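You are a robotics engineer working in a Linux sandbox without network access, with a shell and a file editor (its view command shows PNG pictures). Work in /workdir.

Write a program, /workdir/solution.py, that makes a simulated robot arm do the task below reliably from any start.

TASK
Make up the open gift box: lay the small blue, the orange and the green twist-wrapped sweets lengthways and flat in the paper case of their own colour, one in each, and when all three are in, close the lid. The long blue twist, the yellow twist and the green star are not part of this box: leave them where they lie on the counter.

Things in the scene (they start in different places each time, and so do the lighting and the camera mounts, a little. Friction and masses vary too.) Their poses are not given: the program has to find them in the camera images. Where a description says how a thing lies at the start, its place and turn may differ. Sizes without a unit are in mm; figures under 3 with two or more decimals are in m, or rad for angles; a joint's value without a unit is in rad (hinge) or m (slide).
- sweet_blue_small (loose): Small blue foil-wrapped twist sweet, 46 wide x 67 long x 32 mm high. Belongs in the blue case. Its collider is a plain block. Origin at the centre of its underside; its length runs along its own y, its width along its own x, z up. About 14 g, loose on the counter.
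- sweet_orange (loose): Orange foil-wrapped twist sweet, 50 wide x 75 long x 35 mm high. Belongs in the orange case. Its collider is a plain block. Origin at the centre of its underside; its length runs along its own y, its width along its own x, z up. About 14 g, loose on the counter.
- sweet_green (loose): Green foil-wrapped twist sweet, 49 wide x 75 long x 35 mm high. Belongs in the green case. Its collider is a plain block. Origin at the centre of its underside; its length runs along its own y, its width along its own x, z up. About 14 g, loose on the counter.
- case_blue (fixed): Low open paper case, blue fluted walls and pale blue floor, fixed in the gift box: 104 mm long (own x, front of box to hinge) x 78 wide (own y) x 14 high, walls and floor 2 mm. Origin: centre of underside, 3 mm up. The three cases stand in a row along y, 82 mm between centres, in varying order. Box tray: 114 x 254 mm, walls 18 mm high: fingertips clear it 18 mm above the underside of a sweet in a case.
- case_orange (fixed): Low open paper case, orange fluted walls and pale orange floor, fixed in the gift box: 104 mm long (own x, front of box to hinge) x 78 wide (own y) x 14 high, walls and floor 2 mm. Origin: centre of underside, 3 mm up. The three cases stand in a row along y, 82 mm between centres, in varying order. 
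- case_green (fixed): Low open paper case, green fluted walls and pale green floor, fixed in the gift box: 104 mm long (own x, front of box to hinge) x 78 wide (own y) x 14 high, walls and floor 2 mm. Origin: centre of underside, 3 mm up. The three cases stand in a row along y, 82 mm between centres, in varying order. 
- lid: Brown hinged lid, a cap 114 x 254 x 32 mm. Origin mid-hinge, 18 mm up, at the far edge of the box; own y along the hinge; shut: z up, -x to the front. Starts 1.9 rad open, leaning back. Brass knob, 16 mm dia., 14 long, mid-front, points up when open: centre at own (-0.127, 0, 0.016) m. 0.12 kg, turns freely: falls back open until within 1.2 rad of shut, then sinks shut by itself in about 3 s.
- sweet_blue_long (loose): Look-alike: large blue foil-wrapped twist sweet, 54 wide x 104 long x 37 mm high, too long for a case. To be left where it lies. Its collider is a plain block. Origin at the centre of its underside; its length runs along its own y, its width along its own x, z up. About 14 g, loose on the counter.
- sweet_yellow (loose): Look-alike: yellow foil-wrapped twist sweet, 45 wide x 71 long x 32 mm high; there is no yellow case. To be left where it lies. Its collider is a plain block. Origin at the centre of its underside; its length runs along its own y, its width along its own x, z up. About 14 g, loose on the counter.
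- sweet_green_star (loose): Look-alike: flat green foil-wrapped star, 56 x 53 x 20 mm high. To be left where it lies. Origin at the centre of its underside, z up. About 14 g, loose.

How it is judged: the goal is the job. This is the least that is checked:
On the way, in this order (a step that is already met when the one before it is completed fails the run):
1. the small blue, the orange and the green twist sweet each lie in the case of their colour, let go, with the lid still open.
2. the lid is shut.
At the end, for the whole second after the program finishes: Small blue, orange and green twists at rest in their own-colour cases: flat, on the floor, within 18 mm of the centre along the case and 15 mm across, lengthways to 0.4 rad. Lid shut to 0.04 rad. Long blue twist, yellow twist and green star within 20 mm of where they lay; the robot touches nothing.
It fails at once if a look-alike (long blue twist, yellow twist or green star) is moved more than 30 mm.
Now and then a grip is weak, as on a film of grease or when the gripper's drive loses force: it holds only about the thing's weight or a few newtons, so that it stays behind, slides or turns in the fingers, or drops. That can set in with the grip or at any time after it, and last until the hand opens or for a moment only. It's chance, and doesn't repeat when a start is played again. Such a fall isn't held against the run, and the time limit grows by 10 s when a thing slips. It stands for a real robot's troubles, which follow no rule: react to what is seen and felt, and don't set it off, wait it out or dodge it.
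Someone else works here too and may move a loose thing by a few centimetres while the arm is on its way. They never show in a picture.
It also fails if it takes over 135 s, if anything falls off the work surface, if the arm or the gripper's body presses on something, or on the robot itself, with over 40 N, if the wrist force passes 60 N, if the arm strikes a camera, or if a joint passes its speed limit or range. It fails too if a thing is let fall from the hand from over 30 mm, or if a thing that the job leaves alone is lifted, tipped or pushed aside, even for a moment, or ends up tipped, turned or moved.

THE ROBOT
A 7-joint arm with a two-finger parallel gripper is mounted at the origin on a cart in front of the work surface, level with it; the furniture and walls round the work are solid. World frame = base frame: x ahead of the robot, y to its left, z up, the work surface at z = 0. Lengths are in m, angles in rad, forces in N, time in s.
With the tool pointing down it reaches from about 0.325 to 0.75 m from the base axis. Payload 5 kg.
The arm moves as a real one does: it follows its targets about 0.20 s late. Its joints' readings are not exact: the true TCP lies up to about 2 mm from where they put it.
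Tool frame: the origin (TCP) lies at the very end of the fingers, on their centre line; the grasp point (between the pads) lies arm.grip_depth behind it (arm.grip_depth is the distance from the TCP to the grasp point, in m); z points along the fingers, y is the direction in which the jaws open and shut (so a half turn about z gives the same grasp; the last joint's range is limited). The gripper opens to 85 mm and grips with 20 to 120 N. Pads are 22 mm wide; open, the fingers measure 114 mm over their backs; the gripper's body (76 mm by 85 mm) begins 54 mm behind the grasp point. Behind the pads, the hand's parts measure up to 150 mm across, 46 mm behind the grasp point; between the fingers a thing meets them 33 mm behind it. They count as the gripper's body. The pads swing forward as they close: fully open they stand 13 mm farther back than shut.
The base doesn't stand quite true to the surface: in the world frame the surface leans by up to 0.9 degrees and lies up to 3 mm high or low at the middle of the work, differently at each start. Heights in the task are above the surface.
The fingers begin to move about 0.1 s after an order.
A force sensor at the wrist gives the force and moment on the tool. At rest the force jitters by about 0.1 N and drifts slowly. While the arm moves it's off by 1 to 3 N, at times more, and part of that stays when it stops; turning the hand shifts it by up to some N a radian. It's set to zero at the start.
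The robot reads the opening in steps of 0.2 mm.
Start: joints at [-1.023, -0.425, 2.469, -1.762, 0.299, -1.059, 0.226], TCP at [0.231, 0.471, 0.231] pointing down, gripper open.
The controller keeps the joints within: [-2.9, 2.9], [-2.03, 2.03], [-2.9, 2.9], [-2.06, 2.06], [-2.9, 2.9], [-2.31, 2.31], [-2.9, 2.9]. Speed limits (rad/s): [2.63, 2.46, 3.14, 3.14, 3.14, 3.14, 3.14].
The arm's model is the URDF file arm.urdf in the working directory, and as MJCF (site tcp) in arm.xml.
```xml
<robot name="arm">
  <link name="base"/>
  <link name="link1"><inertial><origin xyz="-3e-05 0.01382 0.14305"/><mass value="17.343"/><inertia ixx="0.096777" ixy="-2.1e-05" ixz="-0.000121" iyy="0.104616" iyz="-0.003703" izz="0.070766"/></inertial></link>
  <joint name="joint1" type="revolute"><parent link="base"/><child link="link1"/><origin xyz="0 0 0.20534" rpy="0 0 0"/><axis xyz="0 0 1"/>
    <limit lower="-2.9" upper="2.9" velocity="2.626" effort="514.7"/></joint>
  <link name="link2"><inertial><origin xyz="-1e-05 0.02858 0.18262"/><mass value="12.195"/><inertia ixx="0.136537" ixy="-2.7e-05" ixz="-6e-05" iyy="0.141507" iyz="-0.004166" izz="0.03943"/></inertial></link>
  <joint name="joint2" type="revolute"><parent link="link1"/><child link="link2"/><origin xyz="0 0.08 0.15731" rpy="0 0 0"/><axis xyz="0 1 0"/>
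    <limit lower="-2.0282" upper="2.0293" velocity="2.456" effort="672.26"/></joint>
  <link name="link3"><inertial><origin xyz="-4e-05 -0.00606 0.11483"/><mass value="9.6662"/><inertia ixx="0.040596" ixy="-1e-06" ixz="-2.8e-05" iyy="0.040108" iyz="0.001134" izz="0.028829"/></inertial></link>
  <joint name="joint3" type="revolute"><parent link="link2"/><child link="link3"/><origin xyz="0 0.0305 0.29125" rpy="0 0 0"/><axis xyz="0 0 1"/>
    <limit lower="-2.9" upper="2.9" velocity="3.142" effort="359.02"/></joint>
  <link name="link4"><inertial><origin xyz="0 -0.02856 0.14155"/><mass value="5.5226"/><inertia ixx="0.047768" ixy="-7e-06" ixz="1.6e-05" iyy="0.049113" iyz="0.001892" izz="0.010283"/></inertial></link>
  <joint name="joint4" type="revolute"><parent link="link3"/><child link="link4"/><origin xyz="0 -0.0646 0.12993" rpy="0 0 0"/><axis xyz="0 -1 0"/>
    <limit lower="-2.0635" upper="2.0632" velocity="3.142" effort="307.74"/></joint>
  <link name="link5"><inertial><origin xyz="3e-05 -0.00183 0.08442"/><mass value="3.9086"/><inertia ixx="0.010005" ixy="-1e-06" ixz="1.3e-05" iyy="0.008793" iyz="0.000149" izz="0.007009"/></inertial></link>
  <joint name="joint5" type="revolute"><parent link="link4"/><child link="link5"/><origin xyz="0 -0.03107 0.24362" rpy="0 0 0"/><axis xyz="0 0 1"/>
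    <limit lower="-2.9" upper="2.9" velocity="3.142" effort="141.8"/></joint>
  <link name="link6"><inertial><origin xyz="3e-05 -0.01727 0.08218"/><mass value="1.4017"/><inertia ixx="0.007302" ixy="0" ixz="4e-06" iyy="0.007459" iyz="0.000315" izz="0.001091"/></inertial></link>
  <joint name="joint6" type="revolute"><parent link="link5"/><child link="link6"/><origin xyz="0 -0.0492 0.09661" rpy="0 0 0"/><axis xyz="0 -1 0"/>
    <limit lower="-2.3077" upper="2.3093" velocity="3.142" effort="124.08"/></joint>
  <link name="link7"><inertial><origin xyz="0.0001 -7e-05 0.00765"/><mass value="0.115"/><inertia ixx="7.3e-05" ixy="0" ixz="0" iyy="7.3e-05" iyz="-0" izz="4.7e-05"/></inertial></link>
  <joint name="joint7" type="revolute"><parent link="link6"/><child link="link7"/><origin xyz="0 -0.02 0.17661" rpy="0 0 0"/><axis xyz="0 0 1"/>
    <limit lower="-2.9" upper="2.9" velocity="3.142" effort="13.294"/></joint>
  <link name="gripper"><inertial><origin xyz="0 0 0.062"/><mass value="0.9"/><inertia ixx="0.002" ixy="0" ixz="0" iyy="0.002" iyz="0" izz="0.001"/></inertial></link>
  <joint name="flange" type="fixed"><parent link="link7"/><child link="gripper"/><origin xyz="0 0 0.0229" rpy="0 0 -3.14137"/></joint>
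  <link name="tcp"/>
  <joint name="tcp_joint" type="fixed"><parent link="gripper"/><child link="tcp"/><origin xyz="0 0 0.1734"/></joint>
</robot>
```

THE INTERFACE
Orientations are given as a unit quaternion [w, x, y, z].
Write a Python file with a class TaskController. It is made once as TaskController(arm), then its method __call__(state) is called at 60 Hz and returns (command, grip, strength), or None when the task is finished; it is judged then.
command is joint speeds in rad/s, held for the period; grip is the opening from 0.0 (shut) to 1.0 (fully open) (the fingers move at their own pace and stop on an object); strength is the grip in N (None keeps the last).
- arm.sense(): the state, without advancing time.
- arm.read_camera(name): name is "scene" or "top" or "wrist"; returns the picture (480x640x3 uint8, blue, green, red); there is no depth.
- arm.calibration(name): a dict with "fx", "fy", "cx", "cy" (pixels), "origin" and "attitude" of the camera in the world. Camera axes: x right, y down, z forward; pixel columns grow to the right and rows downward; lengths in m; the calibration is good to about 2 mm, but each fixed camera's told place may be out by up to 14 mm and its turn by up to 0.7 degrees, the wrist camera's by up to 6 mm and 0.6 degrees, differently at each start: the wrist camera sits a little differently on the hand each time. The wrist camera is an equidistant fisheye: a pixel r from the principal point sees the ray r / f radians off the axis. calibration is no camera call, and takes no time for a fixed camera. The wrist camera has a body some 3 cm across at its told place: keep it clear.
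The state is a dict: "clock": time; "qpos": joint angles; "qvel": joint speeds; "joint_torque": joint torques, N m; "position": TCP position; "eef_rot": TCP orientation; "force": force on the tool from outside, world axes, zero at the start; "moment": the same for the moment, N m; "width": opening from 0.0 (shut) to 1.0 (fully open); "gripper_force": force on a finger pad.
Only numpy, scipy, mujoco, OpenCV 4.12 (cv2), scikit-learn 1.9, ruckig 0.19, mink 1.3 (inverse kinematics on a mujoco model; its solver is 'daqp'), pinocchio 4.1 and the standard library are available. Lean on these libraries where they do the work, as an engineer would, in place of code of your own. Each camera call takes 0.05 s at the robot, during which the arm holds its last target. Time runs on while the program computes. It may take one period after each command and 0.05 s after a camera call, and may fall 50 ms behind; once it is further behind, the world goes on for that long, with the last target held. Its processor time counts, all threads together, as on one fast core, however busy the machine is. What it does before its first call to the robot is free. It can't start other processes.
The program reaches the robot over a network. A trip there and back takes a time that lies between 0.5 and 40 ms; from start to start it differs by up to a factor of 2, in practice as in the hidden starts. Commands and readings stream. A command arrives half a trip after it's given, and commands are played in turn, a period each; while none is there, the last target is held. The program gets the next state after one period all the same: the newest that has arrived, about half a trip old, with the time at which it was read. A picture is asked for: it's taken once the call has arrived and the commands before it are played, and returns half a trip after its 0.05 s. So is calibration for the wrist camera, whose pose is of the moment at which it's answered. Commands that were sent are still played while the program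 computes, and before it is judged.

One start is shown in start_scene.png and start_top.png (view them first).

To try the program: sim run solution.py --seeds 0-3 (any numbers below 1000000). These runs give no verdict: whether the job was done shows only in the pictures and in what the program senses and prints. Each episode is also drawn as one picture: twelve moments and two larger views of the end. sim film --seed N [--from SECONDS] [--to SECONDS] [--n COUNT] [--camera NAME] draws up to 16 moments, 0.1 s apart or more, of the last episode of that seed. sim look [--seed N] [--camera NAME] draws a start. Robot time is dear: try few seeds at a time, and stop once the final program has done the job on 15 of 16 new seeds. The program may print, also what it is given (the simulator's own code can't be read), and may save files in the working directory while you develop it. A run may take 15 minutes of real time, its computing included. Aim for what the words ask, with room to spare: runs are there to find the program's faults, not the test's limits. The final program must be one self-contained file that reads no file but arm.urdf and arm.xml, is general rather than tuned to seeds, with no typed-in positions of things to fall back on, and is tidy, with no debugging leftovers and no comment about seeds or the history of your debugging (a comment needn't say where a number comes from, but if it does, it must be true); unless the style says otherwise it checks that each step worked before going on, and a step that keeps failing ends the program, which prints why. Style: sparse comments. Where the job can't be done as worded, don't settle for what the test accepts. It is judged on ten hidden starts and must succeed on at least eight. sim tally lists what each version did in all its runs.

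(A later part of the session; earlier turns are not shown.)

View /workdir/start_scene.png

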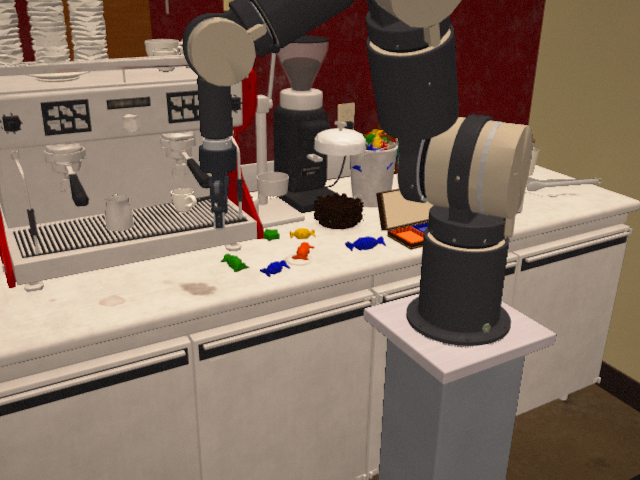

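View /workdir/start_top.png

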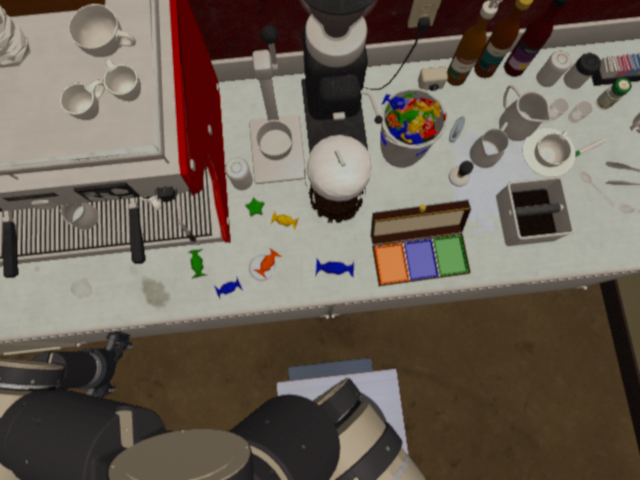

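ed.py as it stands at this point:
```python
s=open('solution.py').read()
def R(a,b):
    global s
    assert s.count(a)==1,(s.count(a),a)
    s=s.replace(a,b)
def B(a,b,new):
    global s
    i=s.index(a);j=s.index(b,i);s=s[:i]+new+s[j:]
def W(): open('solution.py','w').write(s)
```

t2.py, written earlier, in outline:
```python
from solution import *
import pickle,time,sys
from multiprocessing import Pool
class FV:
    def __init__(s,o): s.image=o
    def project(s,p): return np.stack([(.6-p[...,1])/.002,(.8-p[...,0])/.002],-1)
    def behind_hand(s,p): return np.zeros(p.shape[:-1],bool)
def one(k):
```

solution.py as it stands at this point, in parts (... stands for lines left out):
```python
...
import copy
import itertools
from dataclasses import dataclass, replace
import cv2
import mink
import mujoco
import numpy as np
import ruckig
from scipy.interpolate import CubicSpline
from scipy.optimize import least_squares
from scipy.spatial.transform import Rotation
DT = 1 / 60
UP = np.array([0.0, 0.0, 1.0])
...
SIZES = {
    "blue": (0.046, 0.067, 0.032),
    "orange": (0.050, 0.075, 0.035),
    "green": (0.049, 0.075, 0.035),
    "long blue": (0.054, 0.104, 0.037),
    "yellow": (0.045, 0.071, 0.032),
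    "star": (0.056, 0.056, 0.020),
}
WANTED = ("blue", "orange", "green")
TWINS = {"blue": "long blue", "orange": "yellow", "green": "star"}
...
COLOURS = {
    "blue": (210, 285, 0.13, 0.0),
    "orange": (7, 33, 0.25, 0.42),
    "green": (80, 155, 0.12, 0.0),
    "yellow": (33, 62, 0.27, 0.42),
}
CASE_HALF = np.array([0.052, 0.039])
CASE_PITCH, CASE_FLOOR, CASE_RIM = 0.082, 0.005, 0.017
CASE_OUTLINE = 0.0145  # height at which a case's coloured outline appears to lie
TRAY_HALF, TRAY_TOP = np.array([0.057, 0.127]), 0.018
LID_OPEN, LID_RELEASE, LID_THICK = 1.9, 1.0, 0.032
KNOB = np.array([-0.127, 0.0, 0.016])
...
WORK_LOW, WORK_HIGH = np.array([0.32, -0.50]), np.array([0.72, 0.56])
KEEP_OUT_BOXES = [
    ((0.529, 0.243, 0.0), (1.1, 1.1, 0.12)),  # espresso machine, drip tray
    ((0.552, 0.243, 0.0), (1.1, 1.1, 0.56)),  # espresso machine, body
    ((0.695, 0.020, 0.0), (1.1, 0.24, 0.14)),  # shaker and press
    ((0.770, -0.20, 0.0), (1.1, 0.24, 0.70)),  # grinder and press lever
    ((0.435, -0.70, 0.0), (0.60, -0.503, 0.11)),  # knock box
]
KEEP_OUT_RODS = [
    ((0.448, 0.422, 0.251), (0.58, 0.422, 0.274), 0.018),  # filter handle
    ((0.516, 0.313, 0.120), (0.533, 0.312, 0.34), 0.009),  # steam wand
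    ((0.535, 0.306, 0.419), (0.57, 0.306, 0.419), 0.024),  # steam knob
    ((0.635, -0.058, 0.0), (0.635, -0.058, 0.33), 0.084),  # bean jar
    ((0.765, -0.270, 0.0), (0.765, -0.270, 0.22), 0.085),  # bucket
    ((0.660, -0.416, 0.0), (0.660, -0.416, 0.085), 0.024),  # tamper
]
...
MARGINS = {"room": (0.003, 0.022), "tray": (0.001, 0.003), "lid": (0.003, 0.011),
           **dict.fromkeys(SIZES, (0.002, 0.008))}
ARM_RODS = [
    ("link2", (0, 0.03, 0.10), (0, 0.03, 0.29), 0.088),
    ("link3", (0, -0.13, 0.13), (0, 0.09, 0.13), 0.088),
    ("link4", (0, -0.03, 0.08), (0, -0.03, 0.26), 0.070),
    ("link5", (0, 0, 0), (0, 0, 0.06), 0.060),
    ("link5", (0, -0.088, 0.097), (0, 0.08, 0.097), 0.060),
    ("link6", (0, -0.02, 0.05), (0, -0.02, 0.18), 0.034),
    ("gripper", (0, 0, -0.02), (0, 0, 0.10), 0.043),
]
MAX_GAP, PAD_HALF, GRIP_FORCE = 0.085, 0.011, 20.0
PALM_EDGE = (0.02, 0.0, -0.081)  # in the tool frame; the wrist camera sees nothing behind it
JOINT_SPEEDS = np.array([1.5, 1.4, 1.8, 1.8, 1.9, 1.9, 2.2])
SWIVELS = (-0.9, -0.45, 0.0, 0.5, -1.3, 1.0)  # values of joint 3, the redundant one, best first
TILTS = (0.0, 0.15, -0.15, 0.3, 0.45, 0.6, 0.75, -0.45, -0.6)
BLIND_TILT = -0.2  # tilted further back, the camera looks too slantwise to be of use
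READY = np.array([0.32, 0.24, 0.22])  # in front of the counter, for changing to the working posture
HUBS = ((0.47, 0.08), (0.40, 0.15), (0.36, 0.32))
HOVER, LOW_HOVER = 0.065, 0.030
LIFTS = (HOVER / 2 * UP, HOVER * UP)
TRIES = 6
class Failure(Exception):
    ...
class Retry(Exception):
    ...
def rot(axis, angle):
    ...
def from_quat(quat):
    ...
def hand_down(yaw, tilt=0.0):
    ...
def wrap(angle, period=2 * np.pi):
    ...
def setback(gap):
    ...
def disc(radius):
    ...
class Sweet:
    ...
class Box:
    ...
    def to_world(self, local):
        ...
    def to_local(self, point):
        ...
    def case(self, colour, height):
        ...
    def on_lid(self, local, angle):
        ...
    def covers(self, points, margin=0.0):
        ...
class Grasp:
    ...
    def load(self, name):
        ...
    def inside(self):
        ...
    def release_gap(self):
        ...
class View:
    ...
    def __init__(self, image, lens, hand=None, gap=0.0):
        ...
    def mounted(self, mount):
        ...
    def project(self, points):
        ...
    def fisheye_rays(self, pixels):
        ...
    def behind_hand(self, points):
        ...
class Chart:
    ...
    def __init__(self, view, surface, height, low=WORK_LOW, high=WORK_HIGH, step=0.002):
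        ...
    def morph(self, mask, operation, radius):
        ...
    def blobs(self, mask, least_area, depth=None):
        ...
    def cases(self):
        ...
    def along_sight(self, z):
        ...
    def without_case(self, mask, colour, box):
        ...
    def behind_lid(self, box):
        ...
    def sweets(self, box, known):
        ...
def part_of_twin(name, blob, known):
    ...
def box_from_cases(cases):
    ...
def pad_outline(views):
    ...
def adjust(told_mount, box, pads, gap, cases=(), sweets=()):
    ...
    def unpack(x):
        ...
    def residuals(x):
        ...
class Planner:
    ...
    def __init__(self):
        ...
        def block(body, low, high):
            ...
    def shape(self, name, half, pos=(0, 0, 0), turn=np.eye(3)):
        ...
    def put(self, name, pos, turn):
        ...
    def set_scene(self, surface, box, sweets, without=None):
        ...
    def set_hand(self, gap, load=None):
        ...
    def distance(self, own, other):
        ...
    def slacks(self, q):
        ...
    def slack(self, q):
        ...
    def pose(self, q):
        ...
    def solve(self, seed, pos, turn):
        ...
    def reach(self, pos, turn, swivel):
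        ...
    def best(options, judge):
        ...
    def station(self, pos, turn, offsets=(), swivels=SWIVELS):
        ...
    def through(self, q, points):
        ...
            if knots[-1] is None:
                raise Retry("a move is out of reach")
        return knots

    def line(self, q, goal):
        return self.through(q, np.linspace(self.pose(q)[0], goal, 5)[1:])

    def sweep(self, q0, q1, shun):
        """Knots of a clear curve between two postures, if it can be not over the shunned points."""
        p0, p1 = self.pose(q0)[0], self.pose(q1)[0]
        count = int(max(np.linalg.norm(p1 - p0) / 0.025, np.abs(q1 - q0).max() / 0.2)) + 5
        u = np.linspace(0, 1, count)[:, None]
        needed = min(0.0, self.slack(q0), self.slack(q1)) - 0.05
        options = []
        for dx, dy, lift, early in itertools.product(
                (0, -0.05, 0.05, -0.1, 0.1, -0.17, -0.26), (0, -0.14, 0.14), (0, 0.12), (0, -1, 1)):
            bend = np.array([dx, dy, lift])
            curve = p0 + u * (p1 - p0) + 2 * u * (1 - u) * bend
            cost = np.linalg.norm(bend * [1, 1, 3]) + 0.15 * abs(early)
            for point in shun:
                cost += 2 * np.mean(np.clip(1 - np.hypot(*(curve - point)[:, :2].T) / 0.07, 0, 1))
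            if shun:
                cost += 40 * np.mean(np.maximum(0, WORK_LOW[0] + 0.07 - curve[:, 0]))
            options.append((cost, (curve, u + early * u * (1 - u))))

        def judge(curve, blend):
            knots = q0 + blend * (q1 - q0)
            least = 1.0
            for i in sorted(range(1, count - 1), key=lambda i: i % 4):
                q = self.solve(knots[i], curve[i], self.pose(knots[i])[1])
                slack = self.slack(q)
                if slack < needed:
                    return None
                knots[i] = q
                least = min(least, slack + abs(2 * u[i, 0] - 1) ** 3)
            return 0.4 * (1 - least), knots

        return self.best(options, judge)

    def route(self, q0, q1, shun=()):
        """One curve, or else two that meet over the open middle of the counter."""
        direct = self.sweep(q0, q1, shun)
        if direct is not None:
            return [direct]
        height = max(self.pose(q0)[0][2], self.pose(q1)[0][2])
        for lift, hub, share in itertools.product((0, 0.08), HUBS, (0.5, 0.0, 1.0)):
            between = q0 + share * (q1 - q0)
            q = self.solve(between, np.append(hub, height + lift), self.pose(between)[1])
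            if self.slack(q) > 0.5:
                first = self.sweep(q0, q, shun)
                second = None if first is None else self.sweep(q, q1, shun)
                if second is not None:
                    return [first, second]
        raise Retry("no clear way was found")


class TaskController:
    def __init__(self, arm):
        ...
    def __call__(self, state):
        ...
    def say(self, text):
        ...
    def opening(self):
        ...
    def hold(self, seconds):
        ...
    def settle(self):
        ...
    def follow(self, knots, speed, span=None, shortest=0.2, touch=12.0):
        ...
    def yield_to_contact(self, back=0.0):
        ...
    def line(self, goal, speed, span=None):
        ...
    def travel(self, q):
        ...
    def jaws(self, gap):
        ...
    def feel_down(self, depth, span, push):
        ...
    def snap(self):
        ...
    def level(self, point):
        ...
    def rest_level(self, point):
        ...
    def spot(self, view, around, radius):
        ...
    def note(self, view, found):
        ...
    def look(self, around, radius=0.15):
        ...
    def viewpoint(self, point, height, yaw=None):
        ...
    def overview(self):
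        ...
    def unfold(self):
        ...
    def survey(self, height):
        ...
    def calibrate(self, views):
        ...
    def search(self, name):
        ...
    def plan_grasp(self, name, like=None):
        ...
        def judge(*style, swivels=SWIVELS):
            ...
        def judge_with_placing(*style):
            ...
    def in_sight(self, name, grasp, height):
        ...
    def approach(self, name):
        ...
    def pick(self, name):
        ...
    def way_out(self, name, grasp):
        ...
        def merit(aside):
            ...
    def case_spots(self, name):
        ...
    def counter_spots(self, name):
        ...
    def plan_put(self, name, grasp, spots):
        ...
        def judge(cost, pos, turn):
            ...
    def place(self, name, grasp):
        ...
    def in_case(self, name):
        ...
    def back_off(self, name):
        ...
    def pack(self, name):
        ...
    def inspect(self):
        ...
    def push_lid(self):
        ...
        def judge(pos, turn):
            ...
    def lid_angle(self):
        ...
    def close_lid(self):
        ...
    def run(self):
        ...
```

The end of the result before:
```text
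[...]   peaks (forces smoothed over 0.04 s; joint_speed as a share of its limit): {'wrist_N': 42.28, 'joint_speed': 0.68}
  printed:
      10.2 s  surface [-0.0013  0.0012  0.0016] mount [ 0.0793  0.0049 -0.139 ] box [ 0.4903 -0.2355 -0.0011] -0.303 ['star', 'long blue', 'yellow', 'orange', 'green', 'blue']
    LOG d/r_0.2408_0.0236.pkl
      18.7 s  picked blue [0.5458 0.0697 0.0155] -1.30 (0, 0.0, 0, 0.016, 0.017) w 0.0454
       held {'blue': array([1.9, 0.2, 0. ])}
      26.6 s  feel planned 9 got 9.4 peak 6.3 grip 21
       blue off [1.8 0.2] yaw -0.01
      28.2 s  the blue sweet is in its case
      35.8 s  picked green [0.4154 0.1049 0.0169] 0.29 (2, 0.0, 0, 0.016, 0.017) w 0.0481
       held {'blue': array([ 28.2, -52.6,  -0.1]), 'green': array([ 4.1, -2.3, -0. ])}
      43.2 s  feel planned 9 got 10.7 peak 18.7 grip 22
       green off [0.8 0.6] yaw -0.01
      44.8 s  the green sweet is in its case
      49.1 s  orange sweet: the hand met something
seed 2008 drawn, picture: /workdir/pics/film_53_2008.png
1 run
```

```bash
cd /workdir && cat > t14.py <<'E'
from solution import *
import pickle
np.set_printoptions(precision=3,suppress=True,linewidth=190)
D=pickle.load(open('d/r_0.2408_0.0236.pkl','rb'));L=D['log'];P=Planner();P.model.geom('camera').pos=D['mount'][0]
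P.set_scene(D['surface'],Box(**D['box']),{});P.set_hand(L[-1,7])
jar=[g for g in P.others if abs(P.model.geom_size[g,0]-.084)<1e-6][0]
def d(q):
    P.config.update(q);v=[(mujoco.mj_geomDistance(P.model,P.data,g,jar,.2,None),P.model.geom(g).name or g) for g in P.own];m=min(v,key=lambda x:x[0]);return f'{1000*m[0]:.0f} {m[1]}'
for r in L[-90::3]:
    p,R=P.pose(r[10:17]);print(f'{r[0]:.2f}',p,'x',R[:,0],'z',R[:,2],'F',r[4:7].round(1),'M',r[24:27].round(1),'|',d(r[10:17]),'|',d(r[17:24]))
print(L[-1,7:24])
E
python t14.py
```

```text
47.58 [0.423 0.046 0.081] x [ 0.943  0.236 -0.236] z [-0.243  0.004 -0.97 ] F [ 0.8  0.5 -0.1] M [-0.  -0.2  0. ] | 51 camera | 41 5
47.63 [0.419 0.043 0.082] x [ 0.914  0.318 -0.254] z [-0.269  0.004 -0.963] F [ 0.3 -0.2 -0.4] M [-0.  -0.2  0. ] | 55 camera | 37 5
47.68 [0.416 0.04  0.081] x [ 0.877  0.4   -0.267] z [-0.292  0.004 -0.956] F [-0.3 -0.7  0.1] M [-0.  -0.2  0. ] | 52 5 | 33 5
47.73 [0.414 0.037 0.081] x [ 0.833  0.481 -0.274] z [-0.314  0.003 -0.949] F [-1.2 -0.2 -0.5] M [-0.  -0.2  0. ] | 47 5 | 30 5
47.78 [0.413 0.034 0.081] x [ 0.781  0.56  -0.275] z [-0.332  0.001 -0.943] F [-0.9  0.  -0.5] M [-0.  -0.2  0. ] | 42 5 | 27 5
47.83 [0.412 0.033 0.08 ] x [ 0.723  0.636 -0.269] z [-0.348 -0.001 -0.937] F [ 1.   0.3 -0.1] M [-0.  -0.2 -0. ] | 38 5 | 25 5
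47.88 [0.412 0.031 0.08 ] x [ 0.659  0.707 -0.257] z [-0.361 -0.003 -0.932] F [0.2 0.2 0.1] M [-0.  -0.2  0. ] | 34 5 | 23 5
47.93 [0.413 0.03  0.08 ] x [ 0.588  0.772 -0.24 ] z [-0.372 -0.006 -0.928] F [ 0.4 -0.   0. ] M [-0.  -0.3 -0. ] | 30 5 | 21 5
47.98 [0.414 0.029 0.079] x [ 0.512  0.831 -0.218] z [-0.38  -0.009 -0.925] F [-0.2 -0.3 -1.1] M [-0.  -0.3 -0. ] | 27 5 | 20 5
48.03 [0.416 0.029 0.079] x [ 0.43   0.882 -0.191] z [-0.385 -0.012 -0.923] F [ 0.2 -0.7 -0.6] M [-0.  -0.2  0. ] | 25 5 | 20 5
48.08 [0.419 0.029 0.079] x [ 0.345  0.925 -0.16 ] z [-0.387 -0.015 -0.922] F [ 0.1 -1.   0.1] M [-0.  -0.3 -0. ] | 23 5 | 20 5
48.13 [0.423 0.03  0.078] x [ 0.255  0.959 -0.126] z [-0.386 -0.018 -0.922] F [ 0.  -0.5 -0.3] M [ 0.  -0.2  0. ] | 21 5 | 21 5
48.18 [0.427 0.031 0.078] x [ 0.162  0.983 -0.091] z [-0.383 -0.022 -0.924] F [-0.4  0.9 -0.6] M [ 0.  -0.3  0. ] | 20 5 | 22 5
48.23 [0.432 0.032 0.078] x [ 0.067  0.996 -0.055] z [-0.377 -0.026 -0.926] F [-0.5  0.5 -1.1] M [ 0.  -0.2  0. ] | 20 5 | 23 5
48.28 [0.438 0.034 0.078] x [-0.029  0.999 -0.02 ] z [-0.367 -0.029 -0.93 ] F [-1.2  0.4 -1.1] M [ 0.  -0.2  0. ] | 19 5 | 24 5
48.33 [0.445 0.036 0.078] x [-0.126  0.992  0.014] z [-0.355 -0.032 -0.934] F [-1.4  0.4  1.3] M [ 0.  -0.2 -0. ] | 20 5 | 26 5
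48.38 [0.453 0.038 0.077] x [-0.223  0.974  0.045] z [-0.339 -0.035 -0.94 ] F [0.5 0.  1. ] M [ 0.  -0.2 -0. ] | 20 5 | 27 6
48.43 [0.461 0.041 0.077] x [-0.318  0.945  0.071] z [-0.321 -0.037 -0.946] F [ 1.4 -0.2  0.7] M [ 0.  -0.2  0. ] | 21 5 | 27 6
48.48 [0.471 0.045 0.077] x [-0.411  0.907  0.093] z [-0.3   -0.038 -0.953] F [ 1.4 -1.4 -0.1] M [ 0.  -0.2 -0. ] | 23 5 | 28 6
48.53 [0.481 0.048 0.077] x [-0.501  0.859  0.108] z [-0.276 -0.04  -0.96 ] F [-0.  -1.1 -0. ] M [ 0.  -0.2 -0. ] | 24 5 | 29 6
48.58 [0.491 0.052 0.077] x [-0.586  0.802  0.117] z [-0.249 -0.04  -0.968] F [-0.5 -0.5 -1.1] M [ 0.  -0.2 -0. ] | 25 6 | 31 6
48.63 [0.503 0.057 0.076] x [-0.666  0.736  0.119] z [-0.219 -0.04  -0.975] F [-0.7  0.7 -1.7] M [ 0.  -0.1 -0. ] | 25 6 | 26 knuckle-1
48.68 [0.515 0.062 0.076] x [-0.74   0.663  0.114] z [-0.186 -0.039 -0.982] F [ 0.5  0.2 -0.7] M [ 0.  -0.1 -0. ] | 25 6 | 16 knuckle-1
48.73 [0.528 0.067 0.076] x [-0.805  0.584  0.101] z [-0.151 -0.038 -0.988] F [ 1.3 -0.6  0.5] M [ 0.  -0.1 -0. ] | 26 6 | 9 knuckle-1
48.78 [0.542 0.072 0.076] x [-0.863  0.499  0.081] z [-0.114 -0.035 -0.993] F [0.7 0.3 0.5] M [ 0.  -0.1  0. ] | 27 6 | 7 knuckle-1
48.83 [0.557 0.078 0.076] x [-0.91   0.411  0.054] z [-0.074 -0.032 -0.997] F [-0.4 -0.7  0.4] M [ 0. -0. -0.] | 25 outer links | 10 knuckle-1
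48.88 [0.572 0.084 0.076] x [-0.947  0.321  0.022] z [-0.033 -0.029 -0.999] F [ 1.   0.9 -0.4] M [ 0. -0.  0.] | 14 knuckle-1 | 14 knuckle-1
48.93 [0.587 0.09  0.076] x [-0.972  0.236 -0.012] z [ 0.006 -0.024 -1.   ] F [ 0.3  0.5 -0.2] M [ 0. -0. -0.] | 5 knuckle-1 | 17 knuckle-1
48.98 [0.599 0.097 0.076] x [-0.985  0.165 -0.042] z [ 0.04  -0.017 -0.999] F [-10.5  16.5  -3.2] M [ 2.   1.4 -0.7] | 3 knuckle-1 | 9 knuckle-1
49.03 [0.611 0.102 0.076] x [-0.994  0.089 -0.071] z [ 0.071 -0.01  -0.997] F [-0.5  0.3 -0.5] M [0.1 0.  0. ] | 3 knuckle-1 | -7 knuckle-1
[ 0.085  0.     0.085 -0.347  0.742  0.931 -1.747 -0.776 -0.967 -2.187 -0.308  0.725  0.863 -1.721 -0.682 -0.995 -2.142]
```

```bash
cd /workdir && cat > t15.py <<'E'
from solution import *
import pickle,glob
out=[]
for f in glob.glob('d/r_*')+glob.glob('old/r_*')[:3]:
    D=pickle.load(open(f,'rb'));s=D['surface'];xy=np.stack(np.meshgrid(np.arange(.5,.78,.001),np.arange(-.2,.08,.001),indexing='ij'),-1)
    P=np.dstack([xy,s[0]+xy@s[1:]+.035]);free=np.zeros(xy.shape[:2]);n=0
    for t,im,hand,gap in D['views']:
        v=View(im,D['lens'],hand,gap).mounted(D['mount']);uv=v.project(P).astype('f4');g=cv2.remap(im,uv,None,1).min(-1)
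        free+=(g>110)&~v.behind_hand(P)
    o=np.dstack([np.clip(free*90,0,255)]*3).astype('u1')
    def px(x,y): return int((y+.2)*1000),int((x-.5)*1000)
    cv2.circle(o,px(.635,-.058),84,(0,0,255));cv2.circle(o,px(.635,-.058),2,(0,0,255))
    for p in [(.597,-.107),(.602,.021)]: cv2.circle(o,px(*p),2,(0,255,0),-1)
    out.append(cv2.resize(o[::-1,::-1],None,fx=1.6,fy=1.6))
while len(out)%4: out.append(out[0]*0)
cv2.imwrite('m.png',np.vstack([np.hstack(out[i:i+4]) for i in range(0,len(out),4)]))
E
python t15.py
```

View /workdir/m.png

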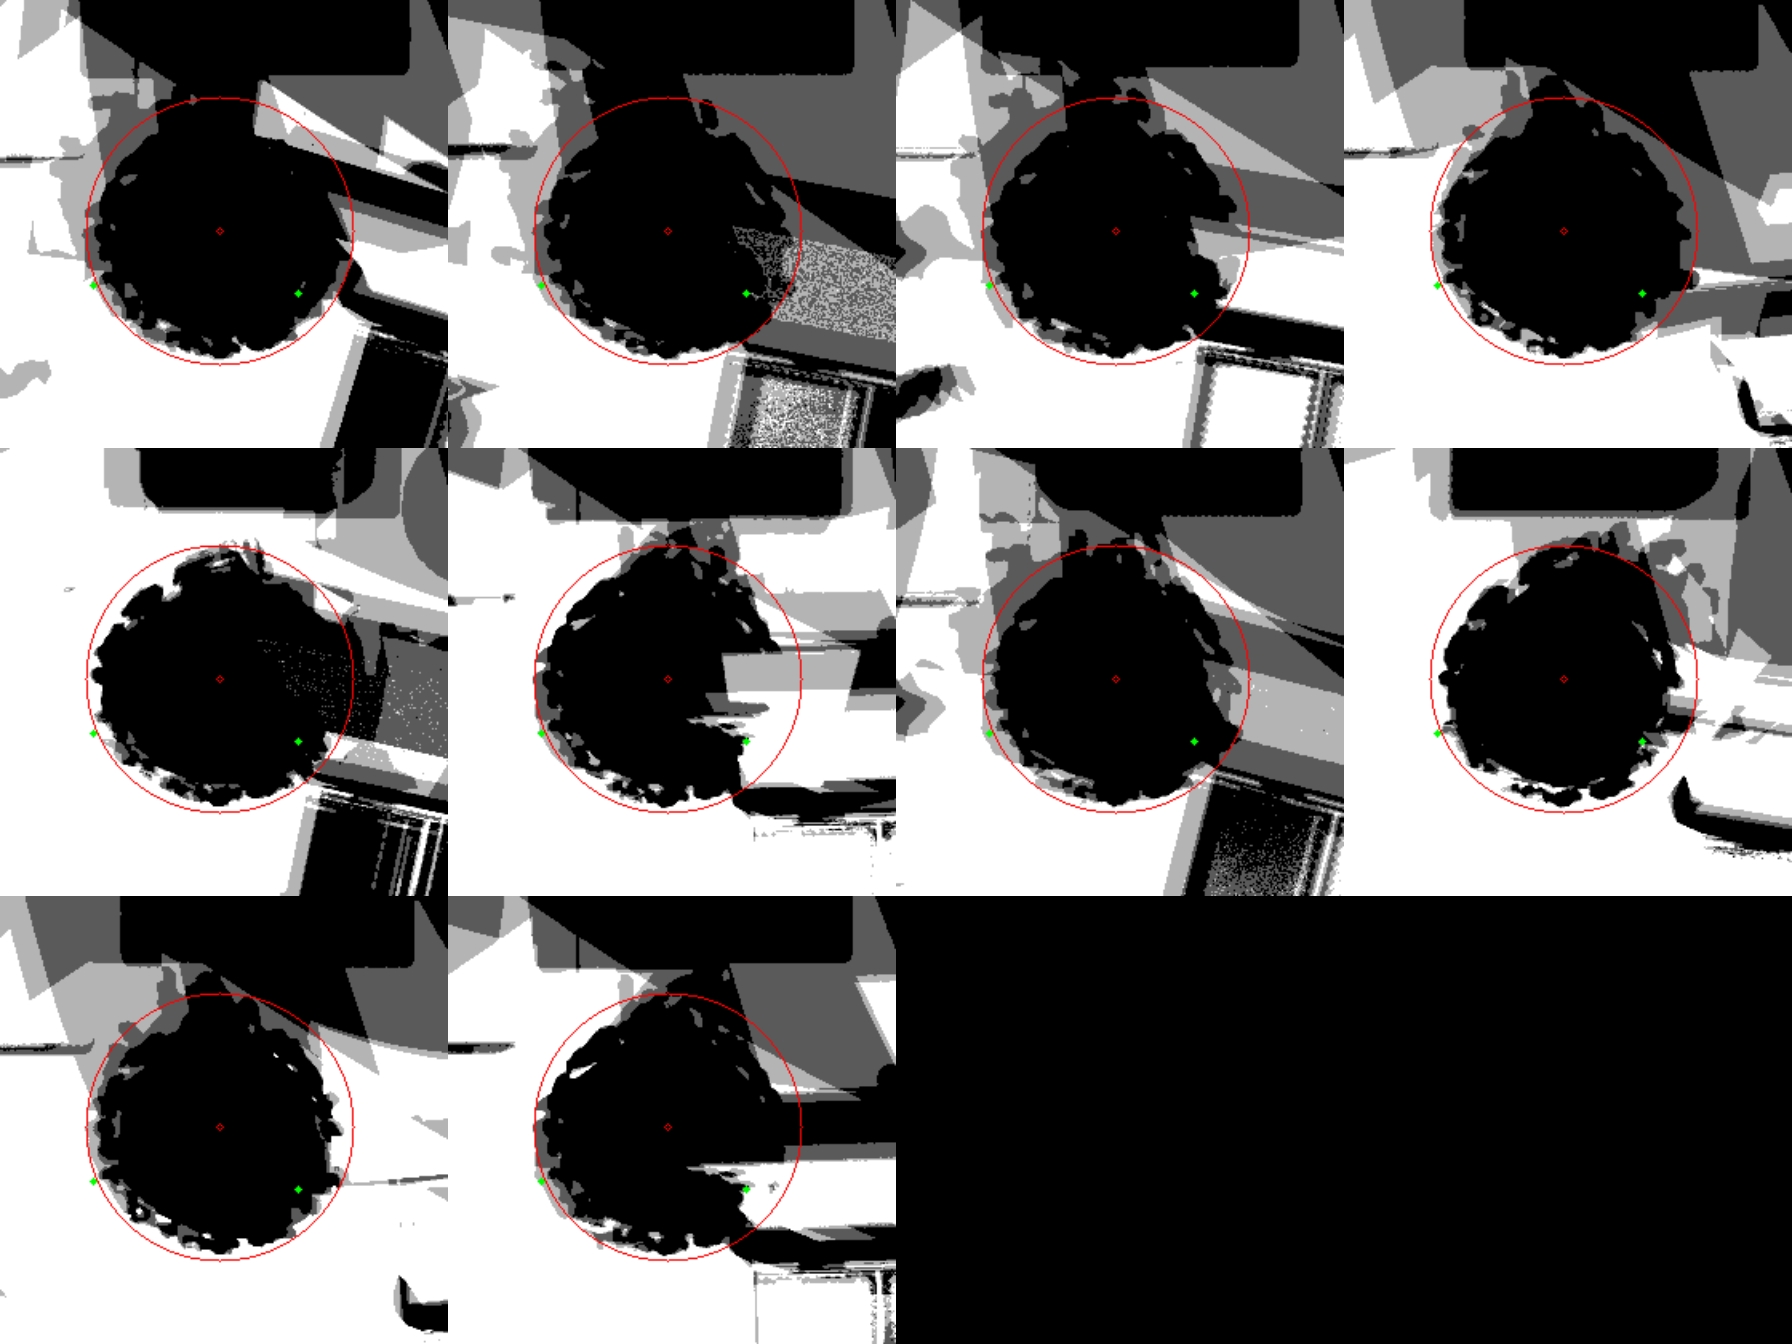

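```bash
cd /workdir && cp solution.py v_e86.py && python - <<'E'
from ed import *
R("0.33), 0.084),  # bean jar","0.33), 0.090),  # bean jar")
B('''        def judge(curve, blend):''','''        return self.best(options, judge)

    def route''','''        def judge(curve, blend):
            knots, slacks = q0 + blend * (q1 - q0), np.zeros(count)
            slacks[[0, -1]] = ends
            for i in sorted(range(1, count - 1), key=lambda i: i % 4):
                q = self.solve(knots[i], curve[i], self.pose(knots[i])[1])
                slacks[i] = self.slack(q)
                if slacks[i] < min(0.0, *ends) - 0.05:
                    return None
                knots[i] = q
            hoped = np.minimum(1.0, np.minimum(ends[0] + 5 * u, ends[1] + 5 * (1 - u))).ravel()
            return 1.2 * (hoped - slacks).max(), Leg(knots, slacks)

''')
R('''        needed = min(0.0, self.slack(q0), self.slack(q1)) - 0.05
''','''        ends = self.slack(q0), self.slack(q1)
''')
R('"""Knots of a clear curve between two postures, if it can be not over the shunned points."""','"""A clear curve between two postures, if it can be not over the shunned points."""')
R('''class View:''','''@dataclass
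class Leg:
    """Joint knots of a curve, and the slack at each."""
    knots: np.ndarray
    slacks: np.ndarray

    def pace(self):
        """How much longer each stretch takes: the arm strays less when slow, so tight ones go slowly."""
        tight = 1 - np.clip(np.minimum(self.slacks[:-1], self.slacks[1:]), 0, 1)
        return 1 + 2 * uniform_filter1d(maximum_filter1d(tight, 3), 3)


class View:''')
R("from scipy.optimize","from scipy.ndimage import maximum_filter1d, uniform_filter1d\nfrom scipy.optimize")
R('''    def follow(self, knots, speed, span=None, shortest=0.2, touch=12.0):''','''    def follow(self, knots, speed, span=None, shortest=0.2, touch=12.0, pace=1.0):''')
R('''        path = CubicSpline(np.linspace(0, 1, len(knots)), knots)
''','''        times = np.append(0, np.cumsum(pace * np.ones(len(knots) - 1)))
        path = CubicSpline(times / times[-1], knots)
''')
R('''        rate = min(speed / (length + 1e-6), (JOINT_SPEEDS / steepest).min(), 1 / shortest)
''','''        rate = 1 / max(np.mean(pace) * length / speed, (steepest / JOINT_SPEEDS).max(), shortest)
''')
R("axis=0), axis=1).sum()\n        steepest = np.abs(path(np.linspace(0, 1, 40), 1)).max(0) + 1e-6","axis=0), axis=1).sum()\n        steepest = np.abs(path(np.linspace(0, 1, 80), 1)).max(0)")
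R('''            for knots in self.planner.route(self.target, q):
                yield from self.follow(knots, 0.4, shortest=0.55)''','''            for leg in self.planner.route(self.target, q):
                yield from self.follow(leg.knots, 0.4, shortest=0.55, pace=leg.pace())''')
R('''        for knots in self.planner.route(self.target, above, shun):
            yield from self.follow(knots, 0.3, grasp.span)''','''        for leg in self.planner.route(self.target, above, shun):
            yield from self.follow(leg.knots, 0.3, grasp.span, pace=leg.pace())''')
W()
E
cat > t16.py <<'E'
# dry run with durations and fine clearance along the timed paths
import sys,importlib
S=importlib.import_module(sys.argv[1]);sys.modules['solution']=S
import t2,numpy as np,time
from multiprocessing import Pool
REC=[]
old=S.Planner.route
def route(P,q0,q1,shun=()):
    t0=time.process_time();legs=old(P,q0,q1,shun);cpu=time.process_time()-t0
    c=S.TaskController.__new__(S.TaskController);c.planner=P;c.state={'force':np.zeros(3)};T=0;risk=0;least=1
    t1=time.process_time()
    for l in legs:
        Q=np.array(list(c.follow(l.knots,.3 if shun else .4,shortest=.55,pace=l.pace()) if hasattr(l,'knots') else c.follow(l,.3 if shun else .4,shortest=.55)));T+=len(Q)/60
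        for i in range(2,len(Q)-2,5):
            s=P.slack(Q[i]);least=min(least,s)
            if s<.5: risk=max(risk,np.linalg.norm(P.pose(Q[i+1])[0]-P.pose(Q[i])[0])*60)
    REC.append((T,cpu,least,risk,min(P.slack(q0),P.slack(q1))));return legs
S.Planner.route=route
def one(k):
    REC.clear();k,o,t=t2.one(k);return k,o,np.array(REC)
if __name__=='__main__':
    R=Pool(4).map(one,list(t2.O))
    for k,o,r in R:
        for x in o:
            if 'FAIL' in x or 'PARK' in x or 'survey' in x or 'unfold' in x: print(k,x)
    T=np.array([r[:,:2].sum(0) for k,o,r in R]);print('time,cpu median',np.median(T,0),'max',T.max(0))
    A=np.vstack([r for k,o,r in R]);print('routes',len(A),'tighter than ends & <.5:',((A[:,2]<.5)&(A[:,2]<A[:,4]-.1)).sum(),'<.25',((A[:,2]<.25)&(A[:,2]<A[:,4]-.1)).sum(),'<0',(A[:,2]<0).sum(),'fast when tight',(A[:,3]>.2).sum(),A[:,3].max(),'min',A[:,2].min())
E
export OMP_NUM_THREADS=1 OPENBLAS_NUM_THREADS=1; python t16.py v_e86; python t16.py solution
```

```text
118 FAIL grasp orange [0.598 0.209] -0.64 there is no room for the hand
time,cpu median [19.592  0.144] max [31.317  1.611]
routes 1298 tighter than ends & <.5: 44 <.25 20 <0 24 fast when tight 57 0.5434346258039097 min -1.1567781180622514
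118 FAIL grasp orange [0.598 0.209] -0.64 there is no room for the hand
time,cpu median [20.317  0.206] max [27.7    1.751]
routes 1298 tighter than ends & <.5: 16 <.25 11 <0 23 fast when tight 2 0.25044567464669665 min -1.1636544487599847
```

```bash
cd /workdir && python - <<'E'
s=open('t16.py').read()
s=s.replace("s=P.slack(Q[i]);least=min(least,s)","s=P.slack(Q[i])\n            if s<least: W=who(P,Q[i]),round(i/len(Q),2),P.pose(Q[i])[0].round(2)\n            least=min(least,s)")
s=s.replace("    REC.append(","    if least<.2: print('  ',bool(shun),round(least,2),round(P.slack(q0),2),round(P.slack(q1),2),W,flush=True)\n    REC.append(")
s=s.replace("def route(","""def who(P,q):
    P.config.update(q);v=[]
    for g in P.own:
        for j,o in enumerate(P.others):
            lo,hi=P.margins[j];d=P.distance(g,o)
            if d<.02: v.append((round((d-lo)/(hi-lo),2),round(d*1e3,1),P.model.geom(g).name or int(g),P.model.body(P.model.geom_bodyid[o]).name,int(o)))
    return min(v,default=(0,0))[1:]
def route(""")
open('t17.py','w').write(s)
E
export OMP_NUM_THREADS=1 OPENBLAS_NUM_THREADS=1; python t17.py solution | sort -k2 -n
```

```text
   True -1.16 -1.17 1.0 ((-19.1, 'load', 'room', 15), 0.01, array([0.51, 0.25, 0.08]))
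   True -0.85 -0.85 1.0 ((-13.1, 'load', 'room', 15), 0.01, array([0.52, 0.22, 0.08]))
   True -0.68 -0.68 1.0 ((-9.8, 'load', 'room', 15), 0.01, array([0.53, 0.2 , 0.08]))
   True -0.51 -0.51 1.0 ((-6.6, 'load', 'room', 15), 0.01, array([0.47, 0.27, 0.08]))
   True -0.51 -0.51 1.0 ((-6.6, 'load', 'room', 15), 0.02, array([0.48, 0.35, 0.08]))
   True -0.47 -0.47 1.0 ((-5.9, 'load', 'room', 15), 0.01, array([0.62, 0.21, 0.08]))
   True -0.45 -0.46 1.0 ((-5.6, 'load', 'room', 15), 0.01, array([0.49, 0.33, 0.08]))
   True -0.39 -0.39 1.0 ((-4.4, 'load', 'room', 15), 0.01, array([0.51, 0.22, 0.08]))
   True -0.34 -0.34 0.79 ((-3.5, 'load', 'room', 15), 0.01, array([0.47, 0.34, 0.08]))
   True -0.32 -0.32 1.0 ((-3.0, 'load', 'room', 15), 0.01, array([0.5 , 0.29, 0.08]))
   True -0.32 1.0 1.0 ((-3.1, 4, 'room', 16), 0.54, array([0.42, 0.03, 0.08]))
   True -0.28 -0.28 1.0 ((-2.4, 'load', 'room', 15), 0.01, array([0.51, 0.22, 0.08]))
   True -0.19 -0.19 1.0 ((-0.6, 'load', 'room', 15), 0.01, array([0.52, 0.2 , 0.08]))
   True -0.15 0.39 1.0 ((0.1, 4, 'room', 16), 0.56, array([0.38, 0.01, 0.15]))
   True -0.14 -0.14 1.0 ((0.4, 'load', 'room', 15), 0.01, array([0.5 , 0.34, 0.08]))
   True -0.11 0.24 1.0 ((1.0, 4, 'room', 16), 0.85, array([0.44, 0.14, 0.08]))
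   True -0.09 -0.09 1.0 ((1.2, 'load', 'room', 15), 0.01, array([0.49, 0.24, 0.08]))
   True -0.06 0.19 1.0 ((1.8, 'camera', 'room', 20), 0.23, array([0.43, 0.46, 0.08]))
   True -0.06 1.0 1.0 ((1.9, 'camera', 'room', 23), 0.59, array([ 0.45, -0.06,  0.14]))
   True -0.05 -0.05 1.0 ((2.0, 'load', 'room', 15), 0.01, array([0.46, 0.29, 0.08]))
   True -0.04 -0.04 1.0 ((2.2, 'load', 'room', 15), 0.01, array([0.61, 0.2 , 0.08]))
   True -0.04 1.0 1.0 ((2.2, 'camera', 'room', 23), 0.45, array([ 0.45, -0.04,  0.14]))
   False -0.0 1.0 0.19 ((3.0, 'camera', 'room', 20), 0.8, array([0.43, 0.46, 0.08]))
   False 0.03 1.0 1.0 ((3.5, 'camera', 'room', 23), 0.42, array([ 0.45, -0.03,  0.14]))
   True 0.03 0.03 1.0 ((3.6, 'load', 'room', 15), 0.01, array([0.53, 0.22, 0.08]))
   False 0.06 1.0 0.59 ((4.2, 'camera', 'room', 23), 0.47, array([ 0.41, -0.06,  0.14]))
   False 0.08 1.0 0.08 ((4.5, 'pad-1', 'room', 15), 0.97, array([0.61, 0.2 , 0.08]))
   False 0.08 1.0 0.08 ((4.6, 'knuckle-1', 'room', 17), 0.98, array([0.61, 0.21, 0.08]))
   True 0.08 0.08 1.0 ((4.4, 'load', 'room', 15), 0.01, array([0.49, 0.45, 0.08]))
   True 0.11 0.11 1.0 ((5.0, 'load', 'room', 15), 0.01, array([0.47, 0.29, 0.08]))
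   False 0.12 1.0 0.1 ((5.2, 6, 'room', 20), 0.95, array([0.47, 0.36, 0.08]))
   False 0.12 1.0 0.24 ((5.3, 6, 'room', 20), 0.84, array([0.43, 0.46, 0.08]))
   False 0.13 1.0 0.13 ((5.5, 6, 'room', 20), 0.97, array([0.47, 0.34, 0.08]))
   False 0.15 1.0 0.15 ((5.8, 'pad-1', 'room', 15), 0.97, array([0.49, 0.33, 0.08]))
   True 0.15 0.15 1.0 ((5.8, 'load', 'room', 15), 0.02, array([0.59, 0.19, 0.08]))
   True 0.17 0.17 0.7 ((6.3, 'load', 'room', 15), 0.01, array([0.5 , 0.33, 0.08]))
   True 0.18 0.18 1.0 ((6.4, 'load', 'room', 15), 0.02, array([0.47, 0.25, 0.08]))
   True 0.2 0.2 1.0 ((6.8, 'load', 'room', 15), 0.02, array([0.53, 0.21, 0.08]))
multiprocessing.pool.RemoteTraceback: 
"""
Traceback (most recent call last):
  File "/workdir/t17.py", line 30, in one
    REC.clear();k,o,t=t2.one(k);return k,o,np.array(REC)
                      ~~~~~~^^^
  File "/workdir/t2.py", line 38, in one
    st='carry';legs=P.route(c.target,a,[x.centre for m,x in c.sweets.items() if m!=n]);c.target=a
                    ~~~~~~~^^^^^^^^^^^^^^^^^^^^^^^^^^^^^^^^^^^^^^^^^^^^^^^^^^^^^^^^^^^
  File "/workdir/t17.py", line 23, in route
    if s<least: W=who(P,Q[i]),round(i/len(Q),2),P.pose(Q[i])[0].round(2)
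                  ~~~^^^^^^^^
  File "/workdir/t17.py", line 14, in who
    return min(v,default=(0,0))[1:]
           ~~~^^^^^^^^^^^^^^^^^
TypeError: '<' not supported between instances of 'str' and 'int'
"""

The above exception was the direct cause of the following exception:

Traceback (most recent call last):
  File "/workdir/t17.py", line 32, in <module>
    R=Pool(4).map(one,list(t2.O))
TypeError: '<' not supported between instances of 'str' and 'int'
```

```bash
cd /workdir && python - <<'E'
from ed import *
R("def sweep(self, q0, q1, shun):","def sweep(self, q0, q1, shun, leeway):")
R('''        ends = self.slack(q0), self.slack(q1)
''','''        ends = self.slack(q0), self.slack(q1)
        hoped = np.minimum(1.0, np.minimum(ends[0] + 4 * u, ends[1] + 4 * (1 - u))).ravel()
        needed = np.maximum(hoped - leeway, min(0.0, *ends) - 0.05)
''')
R("if slacks[i] < min(0.0, *ends) - 0.05:","if slacks[i] < needed[i]:")
R('''            hoped = np.minimum(1.0, np.minimum(ends[0] + 5 * u, ends[1] + 5 * (1 - u))).ravel()
''','')
R("np.abs(q1 - q0).max() / 0.2)) + 5","np.abs(q1 - q0).max() / 0.15)) + 5")
B('''    def route(self''','''class TaskController''','''    def detour(self, q0, q1, shun, leeway):
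        """Two curves that meet over the open middle of the counter, or None."""
        height = max(self.pose(q0)[0][2], self.pose(q1)[0][2])
        for lift, hub, share in itertools.product((0, 0.08), HUBS, (0.5, 0.0, 1.0)):
            between = q0 + share * (q1 - q0)
            q = self.solve(between, np.append(hub, height + lift), self.pose(between)[1])
            if self.slack(q) > 0.7:
                first = self.sweep(q0, q, shun, leeway)
                second = first and self.sweep(q, q1, shun, leeway)
                if second:
                    return [first, second]
        return None

    def route(self, q0, q1, shun=()):
        """The legs of a roomy way or, failing that, of a tight one."""
        for leeway in (0.4, 1.0):
            direct = self.sweep(q0, q1, shun, leeway)
            legs = [direct] if direct else self.detour(q0, q1, shun, leeway)
            if legs:
                return legs
        raise Retry("no clear way was found")


''')
W()
s=open('t17.py').read().replace("or int(g)","or str(g)").replace("if least<.2:","if least<.45 and least<min(P.slack(q0),P.slack(q1))-.08:");open('t17.py','w').write(s)
E
export OMP_NUM_THREADS=1 OPENBLAS_NUM_THREADS=1; python t17.py solution | sort -k2 -n
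```

```text
   False -0.03 1.0 0.19 ((2.5, 'camera', 'room', 20), 0.83, array([0.44, 0.47, 0.08]))
118 FAIL grasp orange [0.598 0.209] -0.64 there is no room for the hand
time,cpu median [20.267  0.168] max [31.733  1.846]
   True 0.04 0.19 1.0 ((3.7, 'camera', 'room', 20), 0.16, array([0.44, 0.47, 0.08]))
   False 0.12 1.0 0.24 ((5.3, '6', 'room', 20), 0.84, array([0.43, 0.46, 0.08]))
   True 0.12 0.24 1.0 ((5.3, '6', 'room', 20), 0.14, array([0.42, 0.46, 0.08]))
   True 0.42 1.0 0.71 ((11.0, 'camera', 'room', 23), 0.32, array([ 0.44, -0.02,  0.19]))
routes 1298 tighter than ends & <.5: 6 <.25 4 <0 17 fast when tight 0 0.1860371372936232 min -1.1636544487599847
```

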